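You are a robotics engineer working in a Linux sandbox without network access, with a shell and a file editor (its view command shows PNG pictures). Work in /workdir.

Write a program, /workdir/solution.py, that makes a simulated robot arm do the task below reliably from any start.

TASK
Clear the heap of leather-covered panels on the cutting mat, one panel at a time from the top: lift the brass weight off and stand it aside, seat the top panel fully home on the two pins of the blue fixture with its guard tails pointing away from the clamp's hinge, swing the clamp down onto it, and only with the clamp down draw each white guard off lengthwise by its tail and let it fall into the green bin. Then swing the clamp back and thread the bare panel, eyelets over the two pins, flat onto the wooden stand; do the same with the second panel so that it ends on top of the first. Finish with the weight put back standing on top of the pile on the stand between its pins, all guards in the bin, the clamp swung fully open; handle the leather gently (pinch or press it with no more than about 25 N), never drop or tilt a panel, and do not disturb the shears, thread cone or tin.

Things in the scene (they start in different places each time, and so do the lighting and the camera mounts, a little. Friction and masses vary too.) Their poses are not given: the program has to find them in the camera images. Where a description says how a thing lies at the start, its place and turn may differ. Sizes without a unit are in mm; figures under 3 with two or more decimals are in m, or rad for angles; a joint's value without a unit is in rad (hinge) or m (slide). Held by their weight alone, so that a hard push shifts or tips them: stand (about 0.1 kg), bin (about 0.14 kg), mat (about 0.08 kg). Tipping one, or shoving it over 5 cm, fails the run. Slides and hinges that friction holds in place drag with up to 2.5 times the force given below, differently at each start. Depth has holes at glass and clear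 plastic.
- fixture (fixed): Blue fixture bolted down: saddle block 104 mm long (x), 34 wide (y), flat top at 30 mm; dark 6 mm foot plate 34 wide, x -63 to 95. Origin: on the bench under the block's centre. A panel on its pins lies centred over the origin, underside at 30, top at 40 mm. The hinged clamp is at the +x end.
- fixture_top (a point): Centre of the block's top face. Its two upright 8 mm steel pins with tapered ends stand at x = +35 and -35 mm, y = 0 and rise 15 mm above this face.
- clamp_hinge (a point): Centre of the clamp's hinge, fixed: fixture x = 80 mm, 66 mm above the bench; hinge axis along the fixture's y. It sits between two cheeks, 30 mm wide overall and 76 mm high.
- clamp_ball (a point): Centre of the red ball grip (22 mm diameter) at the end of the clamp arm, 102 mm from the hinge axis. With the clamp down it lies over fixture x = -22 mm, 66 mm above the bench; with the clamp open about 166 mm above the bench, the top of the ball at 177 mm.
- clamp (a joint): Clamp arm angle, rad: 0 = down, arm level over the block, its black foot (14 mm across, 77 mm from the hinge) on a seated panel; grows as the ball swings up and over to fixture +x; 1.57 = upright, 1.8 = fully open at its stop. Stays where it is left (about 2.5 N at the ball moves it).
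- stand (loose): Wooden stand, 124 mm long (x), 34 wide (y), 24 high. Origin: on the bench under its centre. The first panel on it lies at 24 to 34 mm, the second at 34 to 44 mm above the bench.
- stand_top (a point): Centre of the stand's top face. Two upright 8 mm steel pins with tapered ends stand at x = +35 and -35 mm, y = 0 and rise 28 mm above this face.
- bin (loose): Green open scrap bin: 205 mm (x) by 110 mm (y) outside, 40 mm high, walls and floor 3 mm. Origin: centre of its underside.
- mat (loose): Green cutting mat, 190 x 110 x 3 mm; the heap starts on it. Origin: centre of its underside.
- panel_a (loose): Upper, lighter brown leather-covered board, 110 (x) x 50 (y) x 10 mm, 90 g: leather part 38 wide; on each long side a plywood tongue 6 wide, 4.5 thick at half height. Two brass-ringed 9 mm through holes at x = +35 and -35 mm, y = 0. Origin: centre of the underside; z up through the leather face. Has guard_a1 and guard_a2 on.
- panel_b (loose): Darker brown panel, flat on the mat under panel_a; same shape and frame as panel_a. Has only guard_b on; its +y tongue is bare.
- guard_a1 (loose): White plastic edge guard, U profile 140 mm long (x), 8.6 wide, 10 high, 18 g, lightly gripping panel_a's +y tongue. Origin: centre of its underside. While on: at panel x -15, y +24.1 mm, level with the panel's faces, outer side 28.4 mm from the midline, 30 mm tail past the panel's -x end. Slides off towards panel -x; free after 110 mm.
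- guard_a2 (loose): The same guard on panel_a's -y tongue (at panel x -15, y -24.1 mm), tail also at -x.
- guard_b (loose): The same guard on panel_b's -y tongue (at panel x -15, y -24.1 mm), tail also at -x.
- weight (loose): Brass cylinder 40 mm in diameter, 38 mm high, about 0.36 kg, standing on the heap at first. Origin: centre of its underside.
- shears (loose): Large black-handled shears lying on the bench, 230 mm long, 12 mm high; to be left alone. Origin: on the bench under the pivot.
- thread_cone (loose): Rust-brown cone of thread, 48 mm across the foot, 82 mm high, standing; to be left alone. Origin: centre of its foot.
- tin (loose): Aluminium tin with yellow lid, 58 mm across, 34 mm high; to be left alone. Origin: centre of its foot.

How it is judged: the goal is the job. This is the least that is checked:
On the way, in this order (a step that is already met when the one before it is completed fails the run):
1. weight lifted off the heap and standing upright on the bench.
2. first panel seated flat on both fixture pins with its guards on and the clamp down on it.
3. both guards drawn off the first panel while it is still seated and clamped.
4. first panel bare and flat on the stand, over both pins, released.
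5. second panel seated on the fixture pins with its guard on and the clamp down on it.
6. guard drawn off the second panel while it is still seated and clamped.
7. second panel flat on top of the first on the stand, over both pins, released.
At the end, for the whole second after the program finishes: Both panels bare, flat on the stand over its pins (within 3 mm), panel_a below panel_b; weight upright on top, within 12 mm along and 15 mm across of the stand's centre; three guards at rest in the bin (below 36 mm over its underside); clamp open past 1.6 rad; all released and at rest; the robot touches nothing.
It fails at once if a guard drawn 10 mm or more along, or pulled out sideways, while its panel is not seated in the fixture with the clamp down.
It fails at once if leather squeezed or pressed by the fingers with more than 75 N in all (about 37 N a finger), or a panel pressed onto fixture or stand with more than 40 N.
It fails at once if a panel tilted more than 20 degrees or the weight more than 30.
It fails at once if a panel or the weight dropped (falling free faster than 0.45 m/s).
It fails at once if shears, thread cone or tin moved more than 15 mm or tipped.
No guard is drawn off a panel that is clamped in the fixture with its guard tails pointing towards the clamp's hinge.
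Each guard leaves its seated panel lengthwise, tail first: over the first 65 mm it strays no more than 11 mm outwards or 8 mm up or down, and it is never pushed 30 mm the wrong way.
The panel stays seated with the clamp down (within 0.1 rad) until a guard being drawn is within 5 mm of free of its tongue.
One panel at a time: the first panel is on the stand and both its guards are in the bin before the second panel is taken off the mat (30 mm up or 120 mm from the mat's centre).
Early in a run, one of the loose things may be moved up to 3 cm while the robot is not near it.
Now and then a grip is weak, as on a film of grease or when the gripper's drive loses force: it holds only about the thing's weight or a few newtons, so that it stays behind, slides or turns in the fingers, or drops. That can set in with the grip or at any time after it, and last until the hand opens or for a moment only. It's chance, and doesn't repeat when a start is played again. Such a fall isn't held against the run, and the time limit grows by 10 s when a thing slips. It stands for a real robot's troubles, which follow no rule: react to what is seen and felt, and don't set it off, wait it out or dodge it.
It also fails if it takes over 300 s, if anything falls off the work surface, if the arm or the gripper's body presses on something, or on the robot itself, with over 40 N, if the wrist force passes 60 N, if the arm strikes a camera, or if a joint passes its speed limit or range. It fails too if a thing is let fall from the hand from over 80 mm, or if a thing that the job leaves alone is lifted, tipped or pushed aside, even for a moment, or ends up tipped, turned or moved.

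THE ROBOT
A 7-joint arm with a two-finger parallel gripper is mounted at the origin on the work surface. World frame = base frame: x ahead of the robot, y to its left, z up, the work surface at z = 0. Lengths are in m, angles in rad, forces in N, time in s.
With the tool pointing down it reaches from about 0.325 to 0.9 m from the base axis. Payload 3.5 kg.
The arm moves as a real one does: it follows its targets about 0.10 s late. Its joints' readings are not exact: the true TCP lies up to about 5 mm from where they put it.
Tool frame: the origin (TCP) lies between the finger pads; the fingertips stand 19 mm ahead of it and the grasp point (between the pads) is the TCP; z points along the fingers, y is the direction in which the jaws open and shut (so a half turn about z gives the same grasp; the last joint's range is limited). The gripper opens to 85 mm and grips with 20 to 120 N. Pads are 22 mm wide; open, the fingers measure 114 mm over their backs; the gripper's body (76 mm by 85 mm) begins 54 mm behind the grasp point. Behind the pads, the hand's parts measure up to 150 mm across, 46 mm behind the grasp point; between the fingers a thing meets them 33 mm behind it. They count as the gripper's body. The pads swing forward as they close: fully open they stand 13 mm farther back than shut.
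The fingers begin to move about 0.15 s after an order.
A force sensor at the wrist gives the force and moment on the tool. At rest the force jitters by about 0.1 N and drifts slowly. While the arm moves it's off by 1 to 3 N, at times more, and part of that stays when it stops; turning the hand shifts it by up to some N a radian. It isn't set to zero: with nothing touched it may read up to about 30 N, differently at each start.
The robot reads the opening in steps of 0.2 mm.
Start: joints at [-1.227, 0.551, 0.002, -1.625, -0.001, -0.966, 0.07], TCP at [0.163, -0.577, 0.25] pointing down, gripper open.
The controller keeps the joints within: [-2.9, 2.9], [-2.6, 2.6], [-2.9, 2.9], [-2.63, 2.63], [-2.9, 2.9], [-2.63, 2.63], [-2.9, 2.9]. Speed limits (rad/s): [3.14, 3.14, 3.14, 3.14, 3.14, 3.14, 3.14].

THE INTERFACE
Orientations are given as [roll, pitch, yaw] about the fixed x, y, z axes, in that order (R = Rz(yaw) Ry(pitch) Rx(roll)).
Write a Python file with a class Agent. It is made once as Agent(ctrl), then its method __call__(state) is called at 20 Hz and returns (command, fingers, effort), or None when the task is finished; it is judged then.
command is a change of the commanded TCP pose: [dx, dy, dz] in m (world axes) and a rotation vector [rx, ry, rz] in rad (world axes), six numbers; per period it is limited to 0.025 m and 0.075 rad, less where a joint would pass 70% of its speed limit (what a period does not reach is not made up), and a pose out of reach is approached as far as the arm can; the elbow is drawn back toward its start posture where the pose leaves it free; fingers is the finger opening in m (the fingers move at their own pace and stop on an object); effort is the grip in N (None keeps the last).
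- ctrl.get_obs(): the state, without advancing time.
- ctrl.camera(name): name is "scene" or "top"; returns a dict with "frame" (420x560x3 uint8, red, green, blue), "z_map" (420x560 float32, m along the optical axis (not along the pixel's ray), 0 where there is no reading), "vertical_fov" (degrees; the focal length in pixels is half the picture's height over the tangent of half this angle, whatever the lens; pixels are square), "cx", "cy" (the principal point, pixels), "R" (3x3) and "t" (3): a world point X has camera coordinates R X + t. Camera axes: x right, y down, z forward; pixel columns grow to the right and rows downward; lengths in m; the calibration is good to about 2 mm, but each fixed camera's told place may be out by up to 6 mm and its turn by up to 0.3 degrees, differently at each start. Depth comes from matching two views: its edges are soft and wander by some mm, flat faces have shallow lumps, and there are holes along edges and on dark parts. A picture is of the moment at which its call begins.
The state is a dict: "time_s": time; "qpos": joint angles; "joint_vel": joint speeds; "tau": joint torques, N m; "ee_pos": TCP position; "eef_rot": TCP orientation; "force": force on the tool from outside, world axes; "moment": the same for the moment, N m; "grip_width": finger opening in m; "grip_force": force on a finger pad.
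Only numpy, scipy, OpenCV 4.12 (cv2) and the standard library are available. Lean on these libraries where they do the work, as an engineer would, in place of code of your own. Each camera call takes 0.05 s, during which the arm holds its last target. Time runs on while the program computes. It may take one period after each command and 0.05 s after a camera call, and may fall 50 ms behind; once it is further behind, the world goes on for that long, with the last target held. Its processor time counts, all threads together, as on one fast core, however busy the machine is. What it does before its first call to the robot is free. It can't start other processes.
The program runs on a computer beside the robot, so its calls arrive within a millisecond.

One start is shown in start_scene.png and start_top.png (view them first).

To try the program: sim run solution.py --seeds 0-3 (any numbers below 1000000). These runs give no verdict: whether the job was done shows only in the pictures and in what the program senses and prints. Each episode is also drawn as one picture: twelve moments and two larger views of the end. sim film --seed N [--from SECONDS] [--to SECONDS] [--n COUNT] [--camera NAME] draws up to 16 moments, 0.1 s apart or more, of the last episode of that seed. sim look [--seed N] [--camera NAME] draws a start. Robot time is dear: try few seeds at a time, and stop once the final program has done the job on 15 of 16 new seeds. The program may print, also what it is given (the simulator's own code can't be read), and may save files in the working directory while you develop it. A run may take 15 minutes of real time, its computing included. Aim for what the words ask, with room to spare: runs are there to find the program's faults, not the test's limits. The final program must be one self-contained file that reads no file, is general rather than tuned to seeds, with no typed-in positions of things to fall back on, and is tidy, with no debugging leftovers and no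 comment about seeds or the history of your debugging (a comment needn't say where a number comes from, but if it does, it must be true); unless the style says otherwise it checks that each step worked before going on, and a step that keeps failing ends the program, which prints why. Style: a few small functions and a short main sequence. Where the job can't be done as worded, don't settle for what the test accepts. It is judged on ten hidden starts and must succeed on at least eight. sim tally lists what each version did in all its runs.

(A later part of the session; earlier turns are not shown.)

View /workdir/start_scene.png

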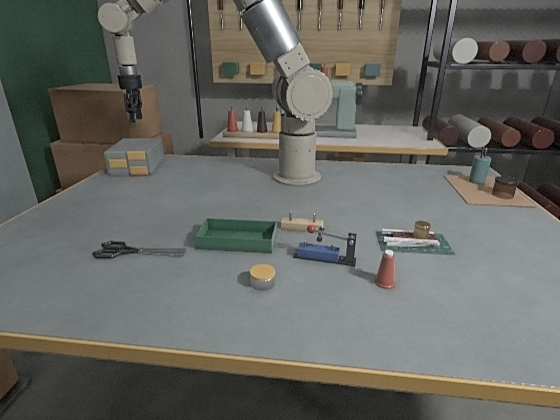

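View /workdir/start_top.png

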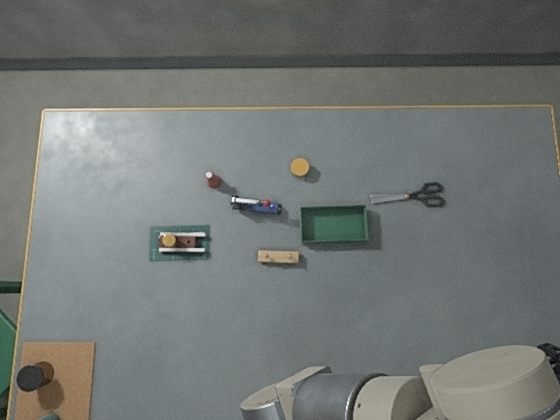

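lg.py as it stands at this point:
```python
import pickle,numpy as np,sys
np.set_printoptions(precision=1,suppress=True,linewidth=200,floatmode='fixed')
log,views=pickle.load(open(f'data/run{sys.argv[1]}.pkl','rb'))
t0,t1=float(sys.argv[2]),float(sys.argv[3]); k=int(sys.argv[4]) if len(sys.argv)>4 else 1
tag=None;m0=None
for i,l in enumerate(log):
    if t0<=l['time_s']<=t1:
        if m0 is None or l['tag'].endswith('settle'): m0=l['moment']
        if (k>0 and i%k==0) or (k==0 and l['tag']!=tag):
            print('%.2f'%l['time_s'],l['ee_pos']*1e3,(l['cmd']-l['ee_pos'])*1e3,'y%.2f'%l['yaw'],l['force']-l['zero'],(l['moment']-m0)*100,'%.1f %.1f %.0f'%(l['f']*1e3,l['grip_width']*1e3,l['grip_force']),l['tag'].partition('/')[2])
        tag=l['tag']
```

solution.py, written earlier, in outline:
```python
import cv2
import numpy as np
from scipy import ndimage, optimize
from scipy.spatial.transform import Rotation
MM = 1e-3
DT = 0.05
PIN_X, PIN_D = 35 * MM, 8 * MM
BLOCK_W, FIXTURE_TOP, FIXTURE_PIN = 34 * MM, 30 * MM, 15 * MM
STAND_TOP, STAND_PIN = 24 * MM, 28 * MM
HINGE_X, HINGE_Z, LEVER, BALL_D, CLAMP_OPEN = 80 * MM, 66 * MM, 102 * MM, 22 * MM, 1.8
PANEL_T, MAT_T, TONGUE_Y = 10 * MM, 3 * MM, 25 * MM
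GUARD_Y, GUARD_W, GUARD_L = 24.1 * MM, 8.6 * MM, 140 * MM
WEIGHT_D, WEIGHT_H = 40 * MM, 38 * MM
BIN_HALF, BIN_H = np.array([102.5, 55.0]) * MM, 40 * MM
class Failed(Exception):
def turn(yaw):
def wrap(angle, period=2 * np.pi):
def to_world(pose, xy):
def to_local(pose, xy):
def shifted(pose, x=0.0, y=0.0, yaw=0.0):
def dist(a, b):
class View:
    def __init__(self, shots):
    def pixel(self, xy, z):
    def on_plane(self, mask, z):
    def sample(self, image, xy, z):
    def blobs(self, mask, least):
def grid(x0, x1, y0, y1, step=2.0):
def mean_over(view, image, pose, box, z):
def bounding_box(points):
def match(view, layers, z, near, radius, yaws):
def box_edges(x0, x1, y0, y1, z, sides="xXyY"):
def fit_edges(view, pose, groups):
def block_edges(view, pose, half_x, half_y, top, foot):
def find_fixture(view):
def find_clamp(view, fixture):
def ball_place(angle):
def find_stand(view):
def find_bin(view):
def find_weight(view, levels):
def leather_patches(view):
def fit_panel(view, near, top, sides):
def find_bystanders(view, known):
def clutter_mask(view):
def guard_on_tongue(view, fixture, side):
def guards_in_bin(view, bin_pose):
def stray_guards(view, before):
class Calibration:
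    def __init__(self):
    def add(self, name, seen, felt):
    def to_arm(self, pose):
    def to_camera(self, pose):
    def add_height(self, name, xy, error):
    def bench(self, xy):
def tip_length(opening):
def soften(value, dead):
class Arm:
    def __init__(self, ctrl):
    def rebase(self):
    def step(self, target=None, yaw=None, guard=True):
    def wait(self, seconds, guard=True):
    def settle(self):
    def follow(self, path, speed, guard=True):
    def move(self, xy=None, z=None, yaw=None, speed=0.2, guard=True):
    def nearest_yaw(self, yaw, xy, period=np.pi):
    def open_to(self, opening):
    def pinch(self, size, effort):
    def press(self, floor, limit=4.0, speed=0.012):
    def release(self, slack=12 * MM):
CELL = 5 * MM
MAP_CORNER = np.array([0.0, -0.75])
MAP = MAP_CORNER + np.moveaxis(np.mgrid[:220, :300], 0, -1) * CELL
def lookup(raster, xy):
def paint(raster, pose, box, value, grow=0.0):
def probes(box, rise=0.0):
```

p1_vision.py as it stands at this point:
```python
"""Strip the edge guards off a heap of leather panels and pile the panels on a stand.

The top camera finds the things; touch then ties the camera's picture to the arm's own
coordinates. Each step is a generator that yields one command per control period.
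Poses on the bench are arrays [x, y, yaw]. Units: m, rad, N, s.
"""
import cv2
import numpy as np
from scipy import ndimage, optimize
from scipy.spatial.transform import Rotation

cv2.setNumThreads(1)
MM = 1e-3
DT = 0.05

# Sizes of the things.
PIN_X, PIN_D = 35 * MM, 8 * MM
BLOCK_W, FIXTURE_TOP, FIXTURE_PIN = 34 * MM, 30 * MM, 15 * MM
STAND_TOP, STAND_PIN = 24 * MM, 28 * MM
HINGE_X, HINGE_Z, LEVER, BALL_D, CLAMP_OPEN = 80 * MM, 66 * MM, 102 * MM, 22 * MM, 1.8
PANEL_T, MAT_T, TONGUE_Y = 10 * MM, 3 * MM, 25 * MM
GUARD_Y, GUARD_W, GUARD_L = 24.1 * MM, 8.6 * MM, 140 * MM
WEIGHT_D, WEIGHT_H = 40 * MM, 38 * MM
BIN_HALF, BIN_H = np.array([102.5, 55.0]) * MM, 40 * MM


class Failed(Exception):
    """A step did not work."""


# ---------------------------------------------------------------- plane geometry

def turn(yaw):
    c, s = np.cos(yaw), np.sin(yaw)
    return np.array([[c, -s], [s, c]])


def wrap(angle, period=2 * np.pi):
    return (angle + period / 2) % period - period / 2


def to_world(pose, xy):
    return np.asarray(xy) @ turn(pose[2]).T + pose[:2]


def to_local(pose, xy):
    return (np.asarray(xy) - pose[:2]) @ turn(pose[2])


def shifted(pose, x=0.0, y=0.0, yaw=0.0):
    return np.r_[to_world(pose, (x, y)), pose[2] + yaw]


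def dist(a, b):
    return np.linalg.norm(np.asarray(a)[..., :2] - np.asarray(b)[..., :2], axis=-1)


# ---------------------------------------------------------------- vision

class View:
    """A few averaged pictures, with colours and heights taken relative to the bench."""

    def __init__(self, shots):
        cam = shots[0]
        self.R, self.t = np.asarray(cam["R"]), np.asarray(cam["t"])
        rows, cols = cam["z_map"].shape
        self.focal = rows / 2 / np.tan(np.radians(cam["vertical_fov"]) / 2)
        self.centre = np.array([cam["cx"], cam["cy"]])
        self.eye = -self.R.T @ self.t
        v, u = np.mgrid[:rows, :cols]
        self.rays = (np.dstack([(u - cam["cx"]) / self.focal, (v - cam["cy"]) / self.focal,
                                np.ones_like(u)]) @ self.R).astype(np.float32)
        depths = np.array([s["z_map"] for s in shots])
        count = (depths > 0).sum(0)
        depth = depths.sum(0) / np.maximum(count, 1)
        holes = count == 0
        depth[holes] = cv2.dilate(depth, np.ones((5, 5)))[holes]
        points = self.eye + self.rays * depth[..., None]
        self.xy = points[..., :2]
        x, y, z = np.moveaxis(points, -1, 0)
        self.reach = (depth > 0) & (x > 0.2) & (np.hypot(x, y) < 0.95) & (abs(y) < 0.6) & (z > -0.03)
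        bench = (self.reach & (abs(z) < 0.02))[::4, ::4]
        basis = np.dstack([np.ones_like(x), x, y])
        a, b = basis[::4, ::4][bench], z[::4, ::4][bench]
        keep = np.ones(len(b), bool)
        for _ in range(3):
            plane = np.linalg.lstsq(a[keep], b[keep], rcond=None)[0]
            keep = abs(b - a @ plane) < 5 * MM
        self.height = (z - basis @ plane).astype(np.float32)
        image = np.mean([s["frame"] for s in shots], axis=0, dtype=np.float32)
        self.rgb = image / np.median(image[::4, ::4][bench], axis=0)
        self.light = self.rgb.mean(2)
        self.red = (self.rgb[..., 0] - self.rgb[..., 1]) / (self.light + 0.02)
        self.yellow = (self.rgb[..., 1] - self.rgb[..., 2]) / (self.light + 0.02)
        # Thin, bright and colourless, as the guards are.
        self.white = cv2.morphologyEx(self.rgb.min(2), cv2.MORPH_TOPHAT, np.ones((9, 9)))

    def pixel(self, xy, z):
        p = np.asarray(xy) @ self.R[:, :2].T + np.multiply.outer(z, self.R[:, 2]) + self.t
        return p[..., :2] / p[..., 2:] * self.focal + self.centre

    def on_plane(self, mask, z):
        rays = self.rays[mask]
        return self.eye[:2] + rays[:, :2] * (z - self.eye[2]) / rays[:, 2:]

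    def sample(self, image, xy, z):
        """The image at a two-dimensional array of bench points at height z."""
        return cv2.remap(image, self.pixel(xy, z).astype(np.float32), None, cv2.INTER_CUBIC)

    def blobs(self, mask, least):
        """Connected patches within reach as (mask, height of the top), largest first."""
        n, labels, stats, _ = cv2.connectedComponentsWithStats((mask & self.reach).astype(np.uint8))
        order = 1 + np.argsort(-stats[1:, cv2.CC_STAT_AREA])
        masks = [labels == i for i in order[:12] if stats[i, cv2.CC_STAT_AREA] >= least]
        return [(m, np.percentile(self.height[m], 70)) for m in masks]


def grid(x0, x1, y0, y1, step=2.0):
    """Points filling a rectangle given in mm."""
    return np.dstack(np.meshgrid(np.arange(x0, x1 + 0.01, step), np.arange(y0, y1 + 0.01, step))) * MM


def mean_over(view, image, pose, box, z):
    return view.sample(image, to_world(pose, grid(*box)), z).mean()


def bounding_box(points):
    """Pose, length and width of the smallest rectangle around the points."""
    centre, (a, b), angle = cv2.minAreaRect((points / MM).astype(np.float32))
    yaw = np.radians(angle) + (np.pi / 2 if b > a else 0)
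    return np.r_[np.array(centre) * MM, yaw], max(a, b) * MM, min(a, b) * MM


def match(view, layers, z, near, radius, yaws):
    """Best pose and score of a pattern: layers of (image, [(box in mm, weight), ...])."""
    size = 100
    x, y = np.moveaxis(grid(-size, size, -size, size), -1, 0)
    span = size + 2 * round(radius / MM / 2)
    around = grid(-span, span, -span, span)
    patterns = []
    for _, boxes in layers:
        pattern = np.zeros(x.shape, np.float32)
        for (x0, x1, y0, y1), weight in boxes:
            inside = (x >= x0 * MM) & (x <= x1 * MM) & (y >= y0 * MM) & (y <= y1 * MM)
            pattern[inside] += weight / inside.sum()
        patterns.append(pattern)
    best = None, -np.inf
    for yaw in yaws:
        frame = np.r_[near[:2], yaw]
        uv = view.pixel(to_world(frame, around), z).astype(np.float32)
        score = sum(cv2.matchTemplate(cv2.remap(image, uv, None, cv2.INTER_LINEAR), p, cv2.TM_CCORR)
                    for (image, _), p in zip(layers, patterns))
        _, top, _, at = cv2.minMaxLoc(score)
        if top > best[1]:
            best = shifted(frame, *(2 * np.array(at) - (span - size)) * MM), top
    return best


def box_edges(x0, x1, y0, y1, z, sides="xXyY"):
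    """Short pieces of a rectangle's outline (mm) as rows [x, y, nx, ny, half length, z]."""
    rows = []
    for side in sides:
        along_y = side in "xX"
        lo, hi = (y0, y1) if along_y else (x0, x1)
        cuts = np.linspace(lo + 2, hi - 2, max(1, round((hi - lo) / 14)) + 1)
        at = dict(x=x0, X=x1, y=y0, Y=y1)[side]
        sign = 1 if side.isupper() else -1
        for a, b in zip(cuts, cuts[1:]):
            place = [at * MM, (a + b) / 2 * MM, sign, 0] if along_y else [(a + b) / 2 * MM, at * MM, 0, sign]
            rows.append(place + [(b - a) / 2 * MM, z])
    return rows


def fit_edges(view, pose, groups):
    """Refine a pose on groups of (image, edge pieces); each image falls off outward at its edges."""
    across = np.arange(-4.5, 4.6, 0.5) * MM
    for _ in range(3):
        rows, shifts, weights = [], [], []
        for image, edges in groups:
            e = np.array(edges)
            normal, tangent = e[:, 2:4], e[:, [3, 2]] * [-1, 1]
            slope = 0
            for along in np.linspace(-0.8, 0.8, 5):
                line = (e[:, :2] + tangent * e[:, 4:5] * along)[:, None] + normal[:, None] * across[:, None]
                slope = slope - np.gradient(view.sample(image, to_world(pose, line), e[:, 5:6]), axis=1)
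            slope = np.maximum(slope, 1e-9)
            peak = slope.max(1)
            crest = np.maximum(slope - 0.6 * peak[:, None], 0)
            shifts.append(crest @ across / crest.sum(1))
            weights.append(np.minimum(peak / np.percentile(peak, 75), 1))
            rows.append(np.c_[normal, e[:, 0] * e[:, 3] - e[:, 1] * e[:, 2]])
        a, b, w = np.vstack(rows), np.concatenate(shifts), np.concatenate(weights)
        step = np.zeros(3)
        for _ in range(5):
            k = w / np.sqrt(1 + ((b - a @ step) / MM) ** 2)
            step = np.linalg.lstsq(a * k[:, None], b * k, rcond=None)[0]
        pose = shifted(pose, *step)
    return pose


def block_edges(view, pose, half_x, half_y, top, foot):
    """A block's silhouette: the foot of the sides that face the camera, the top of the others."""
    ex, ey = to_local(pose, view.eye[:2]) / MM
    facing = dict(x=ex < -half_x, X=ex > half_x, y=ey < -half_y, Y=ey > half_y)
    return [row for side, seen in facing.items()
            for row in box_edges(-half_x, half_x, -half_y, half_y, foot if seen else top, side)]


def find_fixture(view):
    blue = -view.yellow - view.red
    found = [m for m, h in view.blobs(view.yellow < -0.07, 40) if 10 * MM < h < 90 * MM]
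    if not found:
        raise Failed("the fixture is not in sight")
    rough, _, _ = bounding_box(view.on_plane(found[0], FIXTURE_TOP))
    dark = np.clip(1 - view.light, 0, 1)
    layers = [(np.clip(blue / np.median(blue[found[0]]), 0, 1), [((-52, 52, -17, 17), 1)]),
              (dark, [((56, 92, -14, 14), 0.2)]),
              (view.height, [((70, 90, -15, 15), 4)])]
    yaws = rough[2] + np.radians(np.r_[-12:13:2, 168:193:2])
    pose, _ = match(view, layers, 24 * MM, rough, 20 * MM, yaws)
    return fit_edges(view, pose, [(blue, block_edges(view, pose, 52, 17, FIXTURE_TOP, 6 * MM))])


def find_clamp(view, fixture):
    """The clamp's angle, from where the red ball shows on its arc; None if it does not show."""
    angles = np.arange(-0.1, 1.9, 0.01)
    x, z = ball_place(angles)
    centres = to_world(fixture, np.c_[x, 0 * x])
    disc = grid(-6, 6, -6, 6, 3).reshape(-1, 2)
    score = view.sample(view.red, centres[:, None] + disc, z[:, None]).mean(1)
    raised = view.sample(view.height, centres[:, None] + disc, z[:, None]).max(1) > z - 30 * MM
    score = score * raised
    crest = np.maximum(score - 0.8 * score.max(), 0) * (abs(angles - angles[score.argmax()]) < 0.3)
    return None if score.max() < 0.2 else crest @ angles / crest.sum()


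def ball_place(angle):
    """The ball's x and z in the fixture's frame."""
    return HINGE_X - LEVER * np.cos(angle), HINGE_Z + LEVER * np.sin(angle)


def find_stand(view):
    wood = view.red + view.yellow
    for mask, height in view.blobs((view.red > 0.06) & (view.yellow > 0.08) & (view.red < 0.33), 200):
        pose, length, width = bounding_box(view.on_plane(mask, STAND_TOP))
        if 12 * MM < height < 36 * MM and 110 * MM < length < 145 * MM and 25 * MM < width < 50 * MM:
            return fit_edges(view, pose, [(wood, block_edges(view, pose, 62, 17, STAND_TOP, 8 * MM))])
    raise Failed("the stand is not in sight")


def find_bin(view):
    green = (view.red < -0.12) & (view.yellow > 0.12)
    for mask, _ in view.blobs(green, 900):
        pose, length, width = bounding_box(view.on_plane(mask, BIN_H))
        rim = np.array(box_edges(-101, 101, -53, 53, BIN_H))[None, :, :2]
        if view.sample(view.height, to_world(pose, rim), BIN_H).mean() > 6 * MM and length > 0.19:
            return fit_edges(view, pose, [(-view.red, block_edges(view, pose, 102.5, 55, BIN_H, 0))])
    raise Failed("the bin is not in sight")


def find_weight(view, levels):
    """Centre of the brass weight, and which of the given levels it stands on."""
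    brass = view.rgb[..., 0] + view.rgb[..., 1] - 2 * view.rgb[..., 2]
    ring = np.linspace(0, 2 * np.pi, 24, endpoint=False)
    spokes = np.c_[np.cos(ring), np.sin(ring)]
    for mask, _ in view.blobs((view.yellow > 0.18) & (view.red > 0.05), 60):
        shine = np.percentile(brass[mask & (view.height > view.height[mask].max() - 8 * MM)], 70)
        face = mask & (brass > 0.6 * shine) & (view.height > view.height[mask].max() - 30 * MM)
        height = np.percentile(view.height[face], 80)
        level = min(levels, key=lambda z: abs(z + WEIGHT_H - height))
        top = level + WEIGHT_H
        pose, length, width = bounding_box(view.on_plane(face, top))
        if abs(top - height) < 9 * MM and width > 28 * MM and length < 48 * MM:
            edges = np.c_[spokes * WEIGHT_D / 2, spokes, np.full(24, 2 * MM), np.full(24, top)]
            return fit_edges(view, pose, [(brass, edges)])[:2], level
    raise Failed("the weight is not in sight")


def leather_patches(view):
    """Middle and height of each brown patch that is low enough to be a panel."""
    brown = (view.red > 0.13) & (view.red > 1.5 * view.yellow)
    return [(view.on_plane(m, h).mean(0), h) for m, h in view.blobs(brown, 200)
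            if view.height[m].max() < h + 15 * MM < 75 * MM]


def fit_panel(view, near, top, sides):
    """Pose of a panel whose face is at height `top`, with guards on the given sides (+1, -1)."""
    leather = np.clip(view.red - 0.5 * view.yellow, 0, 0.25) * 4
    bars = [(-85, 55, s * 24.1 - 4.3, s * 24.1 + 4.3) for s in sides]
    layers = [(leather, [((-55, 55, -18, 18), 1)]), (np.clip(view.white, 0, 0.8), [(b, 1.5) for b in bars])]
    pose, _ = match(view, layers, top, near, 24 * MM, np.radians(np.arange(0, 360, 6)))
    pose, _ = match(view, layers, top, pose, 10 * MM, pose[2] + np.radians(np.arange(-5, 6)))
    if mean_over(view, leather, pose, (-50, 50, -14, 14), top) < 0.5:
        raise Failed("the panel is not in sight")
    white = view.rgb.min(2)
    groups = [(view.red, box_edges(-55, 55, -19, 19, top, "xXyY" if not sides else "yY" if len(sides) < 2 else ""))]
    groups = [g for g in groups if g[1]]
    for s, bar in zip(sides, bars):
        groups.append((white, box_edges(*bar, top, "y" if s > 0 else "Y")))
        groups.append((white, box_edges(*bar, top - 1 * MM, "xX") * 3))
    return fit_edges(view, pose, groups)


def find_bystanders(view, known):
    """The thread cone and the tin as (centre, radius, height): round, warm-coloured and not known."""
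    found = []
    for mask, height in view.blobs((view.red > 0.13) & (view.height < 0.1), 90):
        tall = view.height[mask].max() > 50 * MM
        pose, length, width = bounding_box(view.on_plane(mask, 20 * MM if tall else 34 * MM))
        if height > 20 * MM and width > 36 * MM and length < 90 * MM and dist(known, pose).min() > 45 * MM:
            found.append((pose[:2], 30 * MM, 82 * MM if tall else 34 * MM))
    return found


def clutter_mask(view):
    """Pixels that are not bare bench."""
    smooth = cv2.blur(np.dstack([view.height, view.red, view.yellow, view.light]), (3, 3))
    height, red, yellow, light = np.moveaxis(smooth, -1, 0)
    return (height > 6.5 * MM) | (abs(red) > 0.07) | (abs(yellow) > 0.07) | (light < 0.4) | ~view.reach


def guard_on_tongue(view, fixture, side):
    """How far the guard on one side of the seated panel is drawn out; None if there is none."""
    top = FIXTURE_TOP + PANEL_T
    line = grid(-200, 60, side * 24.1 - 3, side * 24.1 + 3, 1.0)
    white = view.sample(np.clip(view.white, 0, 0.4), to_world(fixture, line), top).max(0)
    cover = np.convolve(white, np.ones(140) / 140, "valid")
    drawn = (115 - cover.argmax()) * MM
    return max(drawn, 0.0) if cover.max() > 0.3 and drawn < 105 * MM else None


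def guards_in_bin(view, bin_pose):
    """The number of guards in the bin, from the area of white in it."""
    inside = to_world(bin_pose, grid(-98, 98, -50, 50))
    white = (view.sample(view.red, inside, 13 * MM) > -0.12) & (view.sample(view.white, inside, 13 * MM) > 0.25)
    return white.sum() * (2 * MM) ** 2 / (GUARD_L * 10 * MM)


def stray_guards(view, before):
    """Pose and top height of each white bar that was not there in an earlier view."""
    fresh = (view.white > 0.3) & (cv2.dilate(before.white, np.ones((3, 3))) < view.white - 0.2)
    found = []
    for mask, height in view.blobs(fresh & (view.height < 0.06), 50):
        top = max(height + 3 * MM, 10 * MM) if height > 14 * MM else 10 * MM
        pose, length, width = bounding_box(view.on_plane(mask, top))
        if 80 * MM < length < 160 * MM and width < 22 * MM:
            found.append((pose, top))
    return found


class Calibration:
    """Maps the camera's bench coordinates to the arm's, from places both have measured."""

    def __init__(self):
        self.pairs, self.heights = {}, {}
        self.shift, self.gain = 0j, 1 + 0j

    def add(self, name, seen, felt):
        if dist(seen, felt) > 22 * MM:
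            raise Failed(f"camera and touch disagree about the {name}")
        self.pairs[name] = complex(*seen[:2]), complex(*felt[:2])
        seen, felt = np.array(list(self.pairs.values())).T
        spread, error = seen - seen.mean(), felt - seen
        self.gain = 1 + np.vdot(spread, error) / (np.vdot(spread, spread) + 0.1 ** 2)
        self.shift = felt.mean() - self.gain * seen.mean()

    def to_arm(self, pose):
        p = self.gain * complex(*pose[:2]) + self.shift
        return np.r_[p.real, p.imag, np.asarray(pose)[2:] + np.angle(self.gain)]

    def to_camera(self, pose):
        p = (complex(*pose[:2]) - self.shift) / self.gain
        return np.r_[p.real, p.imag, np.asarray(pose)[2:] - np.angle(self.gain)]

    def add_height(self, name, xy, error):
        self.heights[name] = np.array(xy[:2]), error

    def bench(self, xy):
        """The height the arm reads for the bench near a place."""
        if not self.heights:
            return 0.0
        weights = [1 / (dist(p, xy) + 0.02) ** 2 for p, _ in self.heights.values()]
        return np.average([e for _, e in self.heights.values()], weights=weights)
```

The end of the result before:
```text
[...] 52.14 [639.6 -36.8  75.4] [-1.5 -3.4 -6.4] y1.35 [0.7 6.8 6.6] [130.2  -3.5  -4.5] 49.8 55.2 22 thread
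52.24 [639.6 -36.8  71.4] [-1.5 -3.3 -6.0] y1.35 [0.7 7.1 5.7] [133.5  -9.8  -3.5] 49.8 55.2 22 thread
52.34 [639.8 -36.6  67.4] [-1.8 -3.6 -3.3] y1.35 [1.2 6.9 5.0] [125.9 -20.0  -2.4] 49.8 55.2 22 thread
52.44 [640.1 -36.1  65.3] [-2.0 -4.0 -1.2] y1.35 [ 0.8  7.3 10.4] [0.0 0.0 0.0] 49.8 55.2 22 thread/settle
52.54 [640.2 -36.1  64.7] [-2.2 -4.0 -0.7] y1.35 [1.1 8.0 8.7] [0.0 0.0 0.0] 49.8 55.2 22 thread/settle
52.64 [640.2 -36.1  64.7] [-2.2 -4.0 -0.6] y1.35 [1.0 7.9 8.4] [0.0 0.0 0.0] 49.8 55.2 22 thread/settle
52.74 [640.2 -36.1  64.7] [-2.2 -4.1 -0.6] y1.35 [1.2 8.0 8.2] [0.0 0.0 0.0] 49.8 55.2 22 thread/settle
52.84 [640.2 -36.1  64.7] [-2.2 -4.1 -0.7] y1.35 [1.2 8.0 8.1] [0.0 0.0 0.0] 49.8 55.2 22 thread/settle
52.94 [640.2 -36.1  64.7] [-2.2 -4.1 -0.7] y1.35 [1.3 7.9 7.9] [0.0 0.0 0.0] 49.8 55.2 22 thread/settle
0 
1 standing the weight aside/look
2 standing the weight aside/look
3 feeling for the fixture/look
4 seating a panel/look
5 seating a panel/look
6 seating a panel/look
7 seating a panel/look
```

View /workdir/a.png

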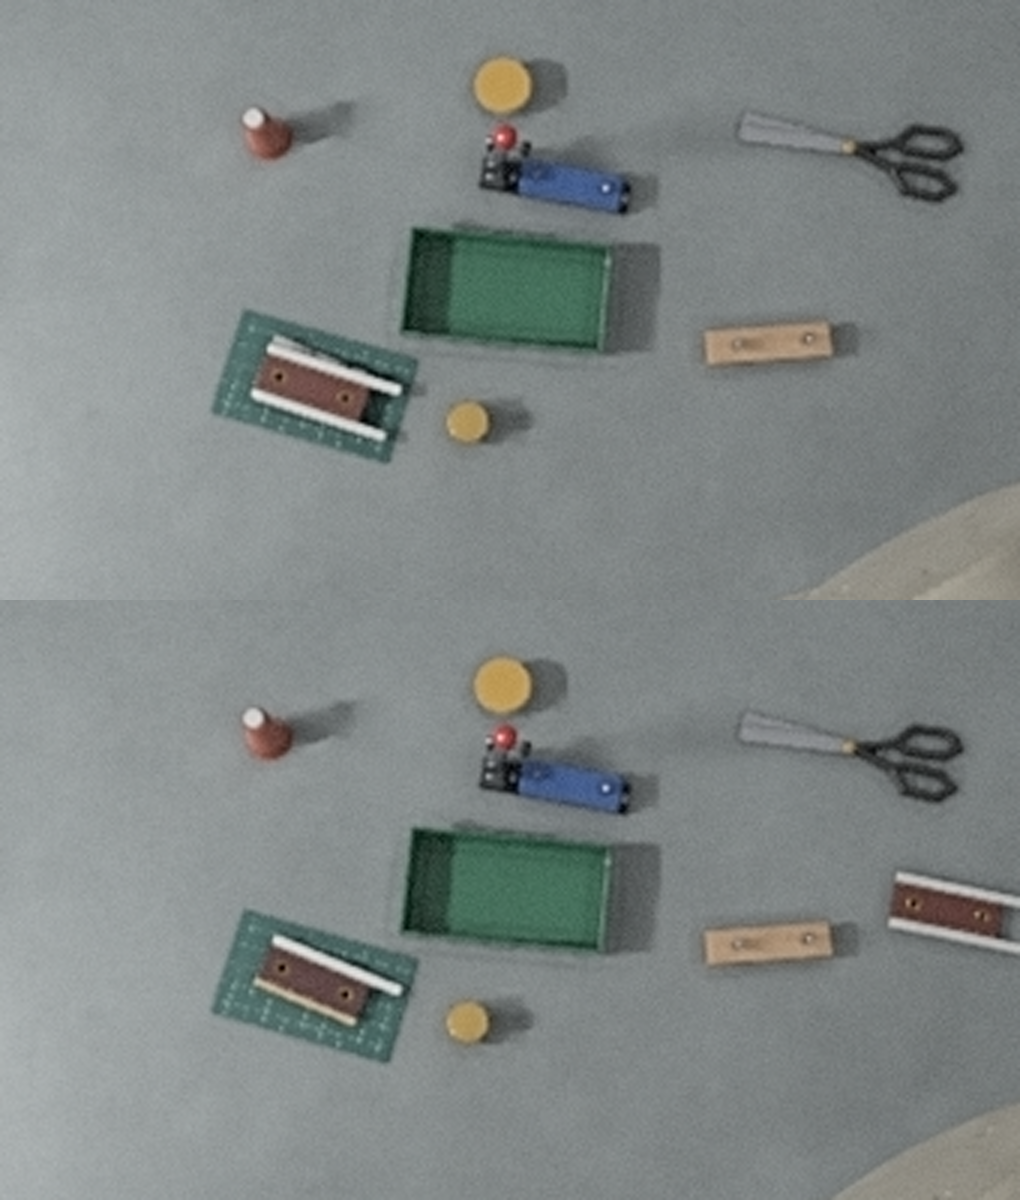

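```bash
cd /workdir; python3 lg.py 0 72 82 0 | cut -c1-170; python3 lg.py 0 79.8 81 2
cat > t5.py <<'E'
from solution import *
import pickle,sys
log,views=pickle.load(open('data/run0.pkl','rb'))
vs=[views[0][0],views[3][0]]+[pickle.load(open(f'data/s{i}.pkl','rb'))['top'][:3] for i in (22,41,28,15)]
rows=[]
for s in vs:
    v=View(s); f=find_fixture(v); print(f)
    g=to_world(f,grid(-90,110,-35,35,.5)); r=[]
    for im in (v.rgb*110,(-v.yellow-v.red)*250,(v.rgb[...,2]-v.rgb[...,0])*300,v.rgb[...,2]*150):
        p=np.clip(v.sample(im,g,.03),0,255).astype(np.uint8); p=p[...,::-1].copy() if p.ndim==3 else cv2.cvtColor(p,cv2.COLOR_GRAY2BGR)
        for x in (-52,52): cv2.line(p,((x+90)*2,0),((x+90)*2,25),(0,0,255))
        for y in (-17,17): cv2.line(p,(0,(y+35)*2),(40,(y+35)*2),(0,0,255))
        r.append(p)
    rows.append(np.hstack(r))
cv2.imwrite('a.png',np.vstack(rows))
E
python3 t5.py
```

View /workdir/a.png

```text
72.04 [ 504.9 -444.5   23.8] [0.0 0.1 0.0] y1.35 [-1.1  0.9  3.1] [0.0 0.0 0.0] 49.8 53.5 29 set_down/release
72.44 [ 505.0 -444.2   23.7] [-0.1 -0.3  0.1] y1.35 [ 0.2  0.5 -0.4] [-23.9 -33.3  -2.0] 65.5 64.9 0 release
72.89 [ 504.7 -444.0   23.4] [ 0.2 -0.2  0.8] y1.35 [ 0.0  0.5 -0.2] [-24.1 -33.4  -0.7] 77.5 77.0 0 
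73.39 [ 505.4 -444.9   52.0] [-0.5  0.6  1.9] y1.35 [ 0.0 -0.1 -0.0] [-23.3 -32.9  -1.2] 77.5 77.5 0 look/travel
75.54 [ 250.6 -500.0  207.0] [-0.6 -0.0 -0.5] y1.19 [-0.7  0.7 -0.5] [-26.2 -25.8  -0.6] 77.5 77.5 0 look
75.64 [ 250.5 -499.9  206.7] [-0.3 -0.1 -0.3] y1.19 [ 0.0  0.7 -0.2] [-24.5 -30.8  -1.3] 0.0 77.5 0 feel_top/travel
77.15 [ 499.4 -424.4   73.6] [ 1.6 -1.7  1.4] y1.33 [ 0.5  1.0 -0.8] [-22.6 -37.5  -0.9] 0.0 0.0 0 feel_top
77.70 [ 500.0 -425.8   40.7] [ 1.0 -0.3 -1.9] y1.33 [-0.2  0.7 -0.7] [0.0 0.0 0.0] 0.0 0.0 0 feel_top/settle
78.00 [ 500.6 -426.3   38.6] [ 0.4  0.1 -0.4] y1.33 [-0.1  0.0  0.0] [-2.1 -1.3  0.1] 0.0 0.0 0 feel_top/press
79.20 [ 501.0 -426.3   28.5] [-0.0  0.5  1.0] y1.33 [-0.9  1.5  8.2] [27.7 15.2  0.1] 0.0 -0.0 4 feel_top
79.45 [ 500.0 -425.2   34.7] [ 1.0 -0.6  5.7] y1.33 [-0.2  0.6 -0.3] [0.3 1.5 0.1] 65.8 0.0 0 pick_panel/reach
81.10 [ 501.2 -430.6   21.4] [-1.2  0.2 -4.5] y1.33 [-3.3  8.5 35.8] [136.3 -47.9  25.1] 65.8 65.9 18 release
81.55 [ 501.3 -429.9   20.5] [-0.1 -0.7  1.4] y1.33 [-0.0  0.3 -0.6] [ 0.9 -0.6 -0.2] 77.9 77.4 0 
79.85 [ 500.6 -425.7   40.4] [ 0.4 -0.1  0.1] y1.33 [-0.0  0.0 -0.1] [-0.5  0.6  0.3] 65.8 20.8 0 pick_panel/reach
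79.95 [ 500.7 -425.7   40.3] [ 0.3 -0.0  0.1] y1.33 [ 0.0  0.1 -0.1] [-0.4  0.5  0.2] 65.8 35.7 0 pick_panel/reach
80.05 [ 500.8 -425.7   40.3] [ 0.2 -0.1  0.2] y1.33 [ 0.1 -0.1 -0.2] [-0.6 -0.2  0.1] 65.8 50.6 0 pick_panel/reach
80.15 [ 500.9 -425.6   40.3] [-0.1 -0.8  0.2] y1.33 [-0.1  0.0 -0.1] [-0.0  0.3 -0.1] 65.8 64.9 0 pick_panel/reach
80.25 [ 500.9 -425.6   40.3] [-1.0 -4.1  0.1] y1.33 [-0.2 -0.1 -0.2] [-1.3  0.6  0.4] 65.8 65.7 0 pick_panel/reach
80.35 [ 501.4 -426.6   40.3] [-1.6 -3.7 -0.6] y1.33 [0.4 0.4 0.0] [ 2.3 -2.8  0.1] 65.8 65.7 0 pick_panel/reach
80.45 [ 499.9 -430.0   40.1] [-0.1 -0.3 -6.9] y1.33 [-0.1 -0.5 -0.1] [-4.7  2.4  1.1] 65.8 65.7 0 pick_panel/reach
80.55 [ 500.1 -430.4   37.3] [-0.4  0.1 -7.4] y1.33 [ 0.1 -0.3  0.4] [-1.1 -0.8  1.0] 65.8 65.7 0 pick_panel/reach
80.65 [ 499.4 -429.7   30.3] [ 0.3 -0.6 -1.5] y1.33 [-0.7  0.8 -1.0] [1.0 1.7 0.8] 65.8 65.7 0 pick_panel/reach
80.75 [ 499.3 -429.7   28.2] [ 0.4 -0.6 -2.6] y1.33 [-0.2  0.1 -0.3] [0.3 1.6 0.9] 65.8 65.7 0 pick_panel/reach
80.85 [ 500.2 -430.4   27.3] [-0.5  0.1 -5.2] y1.33 [0.2 0.2 0.4] [-0.3  0.0  1.3] 65.8 65.7 0 pick_panel/reach
80.95 [ 500.1 -430.4   23.9] [-0.4  0.1 -5.3] y1.33 [ 0.2 -0.2 -0.2] [-0.8  0.3  0.4] 65.8 65.7 0 pick_panel/reach
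[ 0.62255472 -0.04050757  1.31649721]
[ 0.6405746  -0.03193533  1.36756077]
[ 0.60765292 -0.01385889  1.63514768]
[0.66910282 0.07549155 1.68778837]
[0.65757312 0.09939188 1.39679509]
[ 0.60498174 -0.01411443  1.37285175]
```

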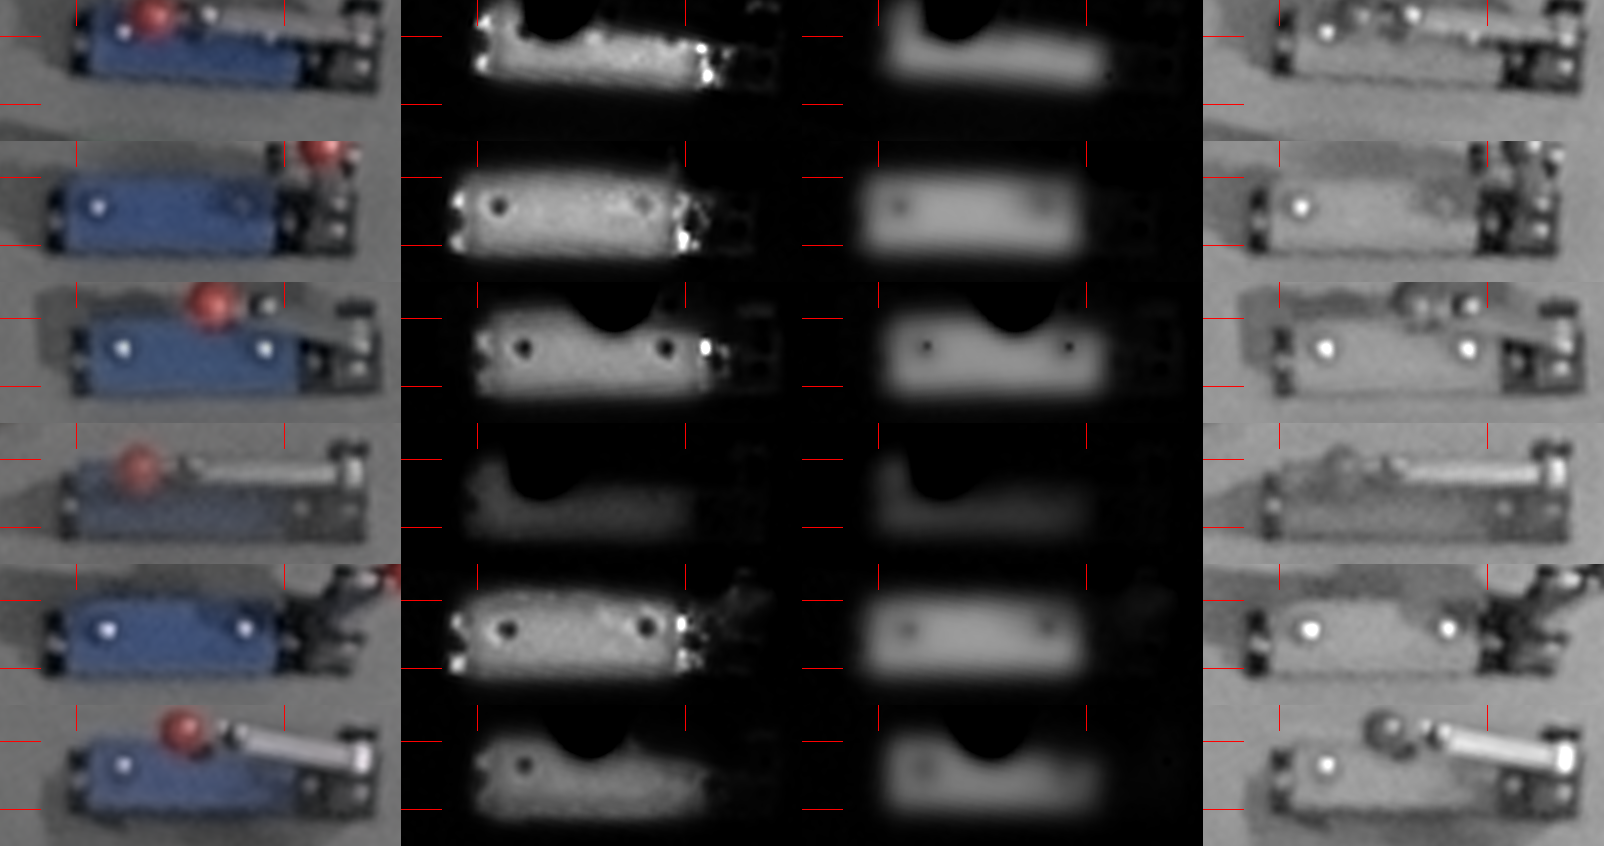

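```bash
cd /workdir; python3 - <<'E'
s=open('p1_vision.py').read()
a=s.index('def find_fixture'); b=s.index('def find_stand')
s=s[:a]+'''def ball_place(angle):
    """The ball's x and z in the fixture's frame."""
    return HINGE_X - LEVER * np.cos(angle), HINGE_Z + LEVER * np.sin(angle)


def find_fixture(view):
    found = [m for m, h in view.blobs(view.yellow < -0.07, 40) if 10 * MM < h < 90 * MM]
    if not found:
        raise Failed("the fixture is not in sight")
    blue = np.maximum(view.rgb[..., 2] - view.rgb[..., 0], 0)
    blue /= np.percentile(blue[found[0]], 70)
    rough, _, _ = bounding_box(view.on_plane(found[0], FIXTURE_TOP))
    layers = [(np.minimum(blue, 1), [((-52, 52, -17, 17), 1)]), (view.height, [((70, 90, -15, 15), 3)])]
    pose, _ = match(view, layers, 24 * MM, rough, 20 * MM, rough[2] + np.radians(np.r_[-12:13:2, 168:193:2]))
    edges = np.array(block_edges(view, pose, 52, 17, FIXTURE_TOP, 6 * MM))
    ends = edges[:, 2] != 0
    near = edges[:, 3] * to_local(pose, view.eye[:2])[1] > 0
    if mean_over(view, view.height, pose, (-20, 30, -4, 4), HINGE_Z) > 40 * MM:
        pose = fit_edges(view, pose, [(blue, edges[near | ends])], rounds=5)   # the clamp hides the far side
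        return fit_edges(view, pose, [(blue, edges[near]), (view.rgb[..., 2], edges[ends])])
    pose = fit_edges(view, pose, [(blue, edges)])
    return fit_edges(view, pose, [(blue, edges[~ends]), (view.rgb[..., 2], edges[ends])])


def find_clamp(views, fixture):
    """The clamp's angle, from where on its arc all the cameras see the red ball."""
    angles = np.arange(-0.1, 1.9, 0.01)
    x, z = ball_place(angles)
    centres = to_world(fixture, np.c_[x, 0 * x])[:, None]
    score = 1.0
    for view in views:
        red = cv2.GaussianBlur(np.maximum(view.rgb[..., 0] - view.rgb[..., 1], 0), (0, 0), 2.0)
        score = score * np.maximum(view.sample(red, centres, z[:, None])[:, 0], 0)
    if score.max() ** (1 / len(views)) < 0.06:
        raise Failed("the clamp's ball is not in sight")
    return angles[score.argmax()]


'''+s[b:]
s=s.replace("def fit_edges(view, pose, groups):","def fit_edges(view, pose, groups, rounds=3):").replace("    for _ in range(3):\n        rows, shifts","    for _ in range(rounds):\n        rows, shifts")
s=s.replace("wood = view.red + view.yellow","wood = view.rgb[..., 0] - view.rgb[..., 2]")
open('p1_vision.py','w').write(s)
E
cat > t5.py <<'E'
from p1_vision import *
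import pickle,sys
log,views=pickle.load(open('data/run0.pkl','rb'))
for s,t in views: print(find_fixture(View(s)).round(4))
rows=[]
for i in (0,1,2,3,4,5,6,7,14,15,16,22,28,30,32,37,41,45):
    d=pickle.load(open(f'data/s{i}.pkl','rb')); v=View(d['top'][:3]); sc=View(d['scene'][:1]); f=find_fixture(v); a=find_clamp([v,sc],f)
    print(i,f.round(4),'%.2f %.2f %.2f'%(a,find_clamp([v],f),find_clamp([sc],f)), (to_local(f,find_fixture(View(d['top'][-1:]))[:2])/MM).round(1), np.degrees(f[2]-find_fixture(View(d['top'][-1:]))[2]).round(2))
    p=np.clip(v.sample(v.rgb*110,to_world(f,grid(-90,110,-35,35,.5)),.03),0,255).astype(np.uint8)[...,::-1].copy()
    cv2.rectangle(p,(76,36),(284,104),(0,0,255)); rows.append(p)
top=np.vstack([np.hstack(rows[i:i+3]) for i in range(0,18,3)])
r=[]
for k,top_,sides,near in((3,.023,(1,-1),(.43,.22)),(4,.013,(-1,),(.43,.22)),(4,.01,(1,-1),(.5,-.43))):
    v=View(views[k][0]); f=fit_panel(v,np.array(near),top_,sides); print(f,leather_patches(v))
    p=np.clip(v.sample(v.rgb*130,to_world(f,grid(-100,70.5,-40,40,.425)),top_),0,255).astype(np.uint8)[...,::-1].copy()[:,:401]
    q=lambda x,y:(int((x+100)/.425),int((y+40)/.425))
    cv2.rectangle(p,q(-85,-28.4),q(55,28.4),(0,0,255))
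    for x in(-35,35): cv2.circle(p,q(x,0),22,(0,255,0))
    r.append(p)
cv2.imwrite('a.png',cv2.resize(np.vstack([top,np.hstack(r)]),None,fx=1.4,fy=1.4))
E
python3 t5.py
```

View /workdir/a.png

```text
[ 0.6416 -0.037   1.3793]
[ 0.6415 -0.037   1.3777]
[ 0.6416 -0.037   1.3751]
[ 0.6407 -0.0372  1.3772]
[ 0.6406 -0.0372  1.3794]
[ 0.6406 -0.0371  1.3732]
[ 0.6406 -0.0373  1.3776]
[ 0.6406 -0.0373  1.3774]
0 [ 0.6416 -0.037   1.3793] 0.22 0.03 0.23 [0.1 0.2] 0.17
1 [ 0.7139 -0.0288  1.7507] 1.30 1.37 1.25 [-0.1 -0.2] -0.2
2 [0.5956 0.0083 1.4063] 1.46 1.43 1.48 [-0.9 -0.1] 0.57
3 [ 0.6957 -0.0207  1.615 ] 0.53 0.49 0.55 [-0.1 -0.4] 0.95
4 [0.601  0.1176 1.3874] 0.92 0.90 0.95 [-0.  -0.1] 0.08
5 [0.6754 0.1131 1.4913] 1.61 1.62 1.61 [ 0.1 -0.1] 0.37
6 [0.648  0.0362 1.5267] 1.66 1.66 1.65 [-0.  -0.1] -0.15
7 [ 0.6612 -0.0395  1.4739] 0.73 0.63 0.77 [0.3 0.3] 0.03
14 [0.5869 0.0957 1.7094] 0.38 0.39 0.38 [0.5 0. ] -0.1
15 [ 0.6105 -0.0091  1.3871] 0.57 0.58 0.56 [ 0.7 -0.1] 0.0
16 [0.61   0.0402 1.5086] 1.41 1.38 1.43 [-0.2  0. ] 0.05
22 [ 0.6089 -0.0071  1.6299] 0.88 0.84 0.92 [-0.1 -0.2] -0.09
28 [0.6584 0.095  1.3892] 1.70 1.71 1.69 [-0.3 -0.1] -0.02
30 [ 0.5878 -0.0229  1.6149] 0.79 0.77 0.79 [-0.1 -0.3] -0.13
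32 [ 0.5908 -0.0099  1.4982] 1.56 1.59 1.52 [ 0.6 -0. ] 0.04
37 [0.6337 0.1227 1.6458] 0.24 0.19 0.24 [ 0.1 -0.1] 0.08
41 [0.6721 0.072  1.701 ] 0.16 0.01 0.16 [-0.2 -0.2] -0.01
45 [ 0.6613 -0.0742  1.703 ] 1.54 1.51 1.56 [-0.  -0.1] 0.1
[0.43315505 0.22488322 1.25236836] [(array([0.43230771, 0.22330398]), np.float32(0.022334198))]
[0.43808246 0.22668716 1.17582147] [(array([ 0.50797287, -0.42263301]), np.float32(0.010378686)), (array([0.43848146, 0.22479378]), np.float32(0.013426227))]
[ 0.50773798 -0.42179103  1.35004268] [(array([ 0.50797287, -0.42263301]), np.float32(0.010378686)), (array([0.43848146, 0.22479378]), np.float32(0.013426227))]
```

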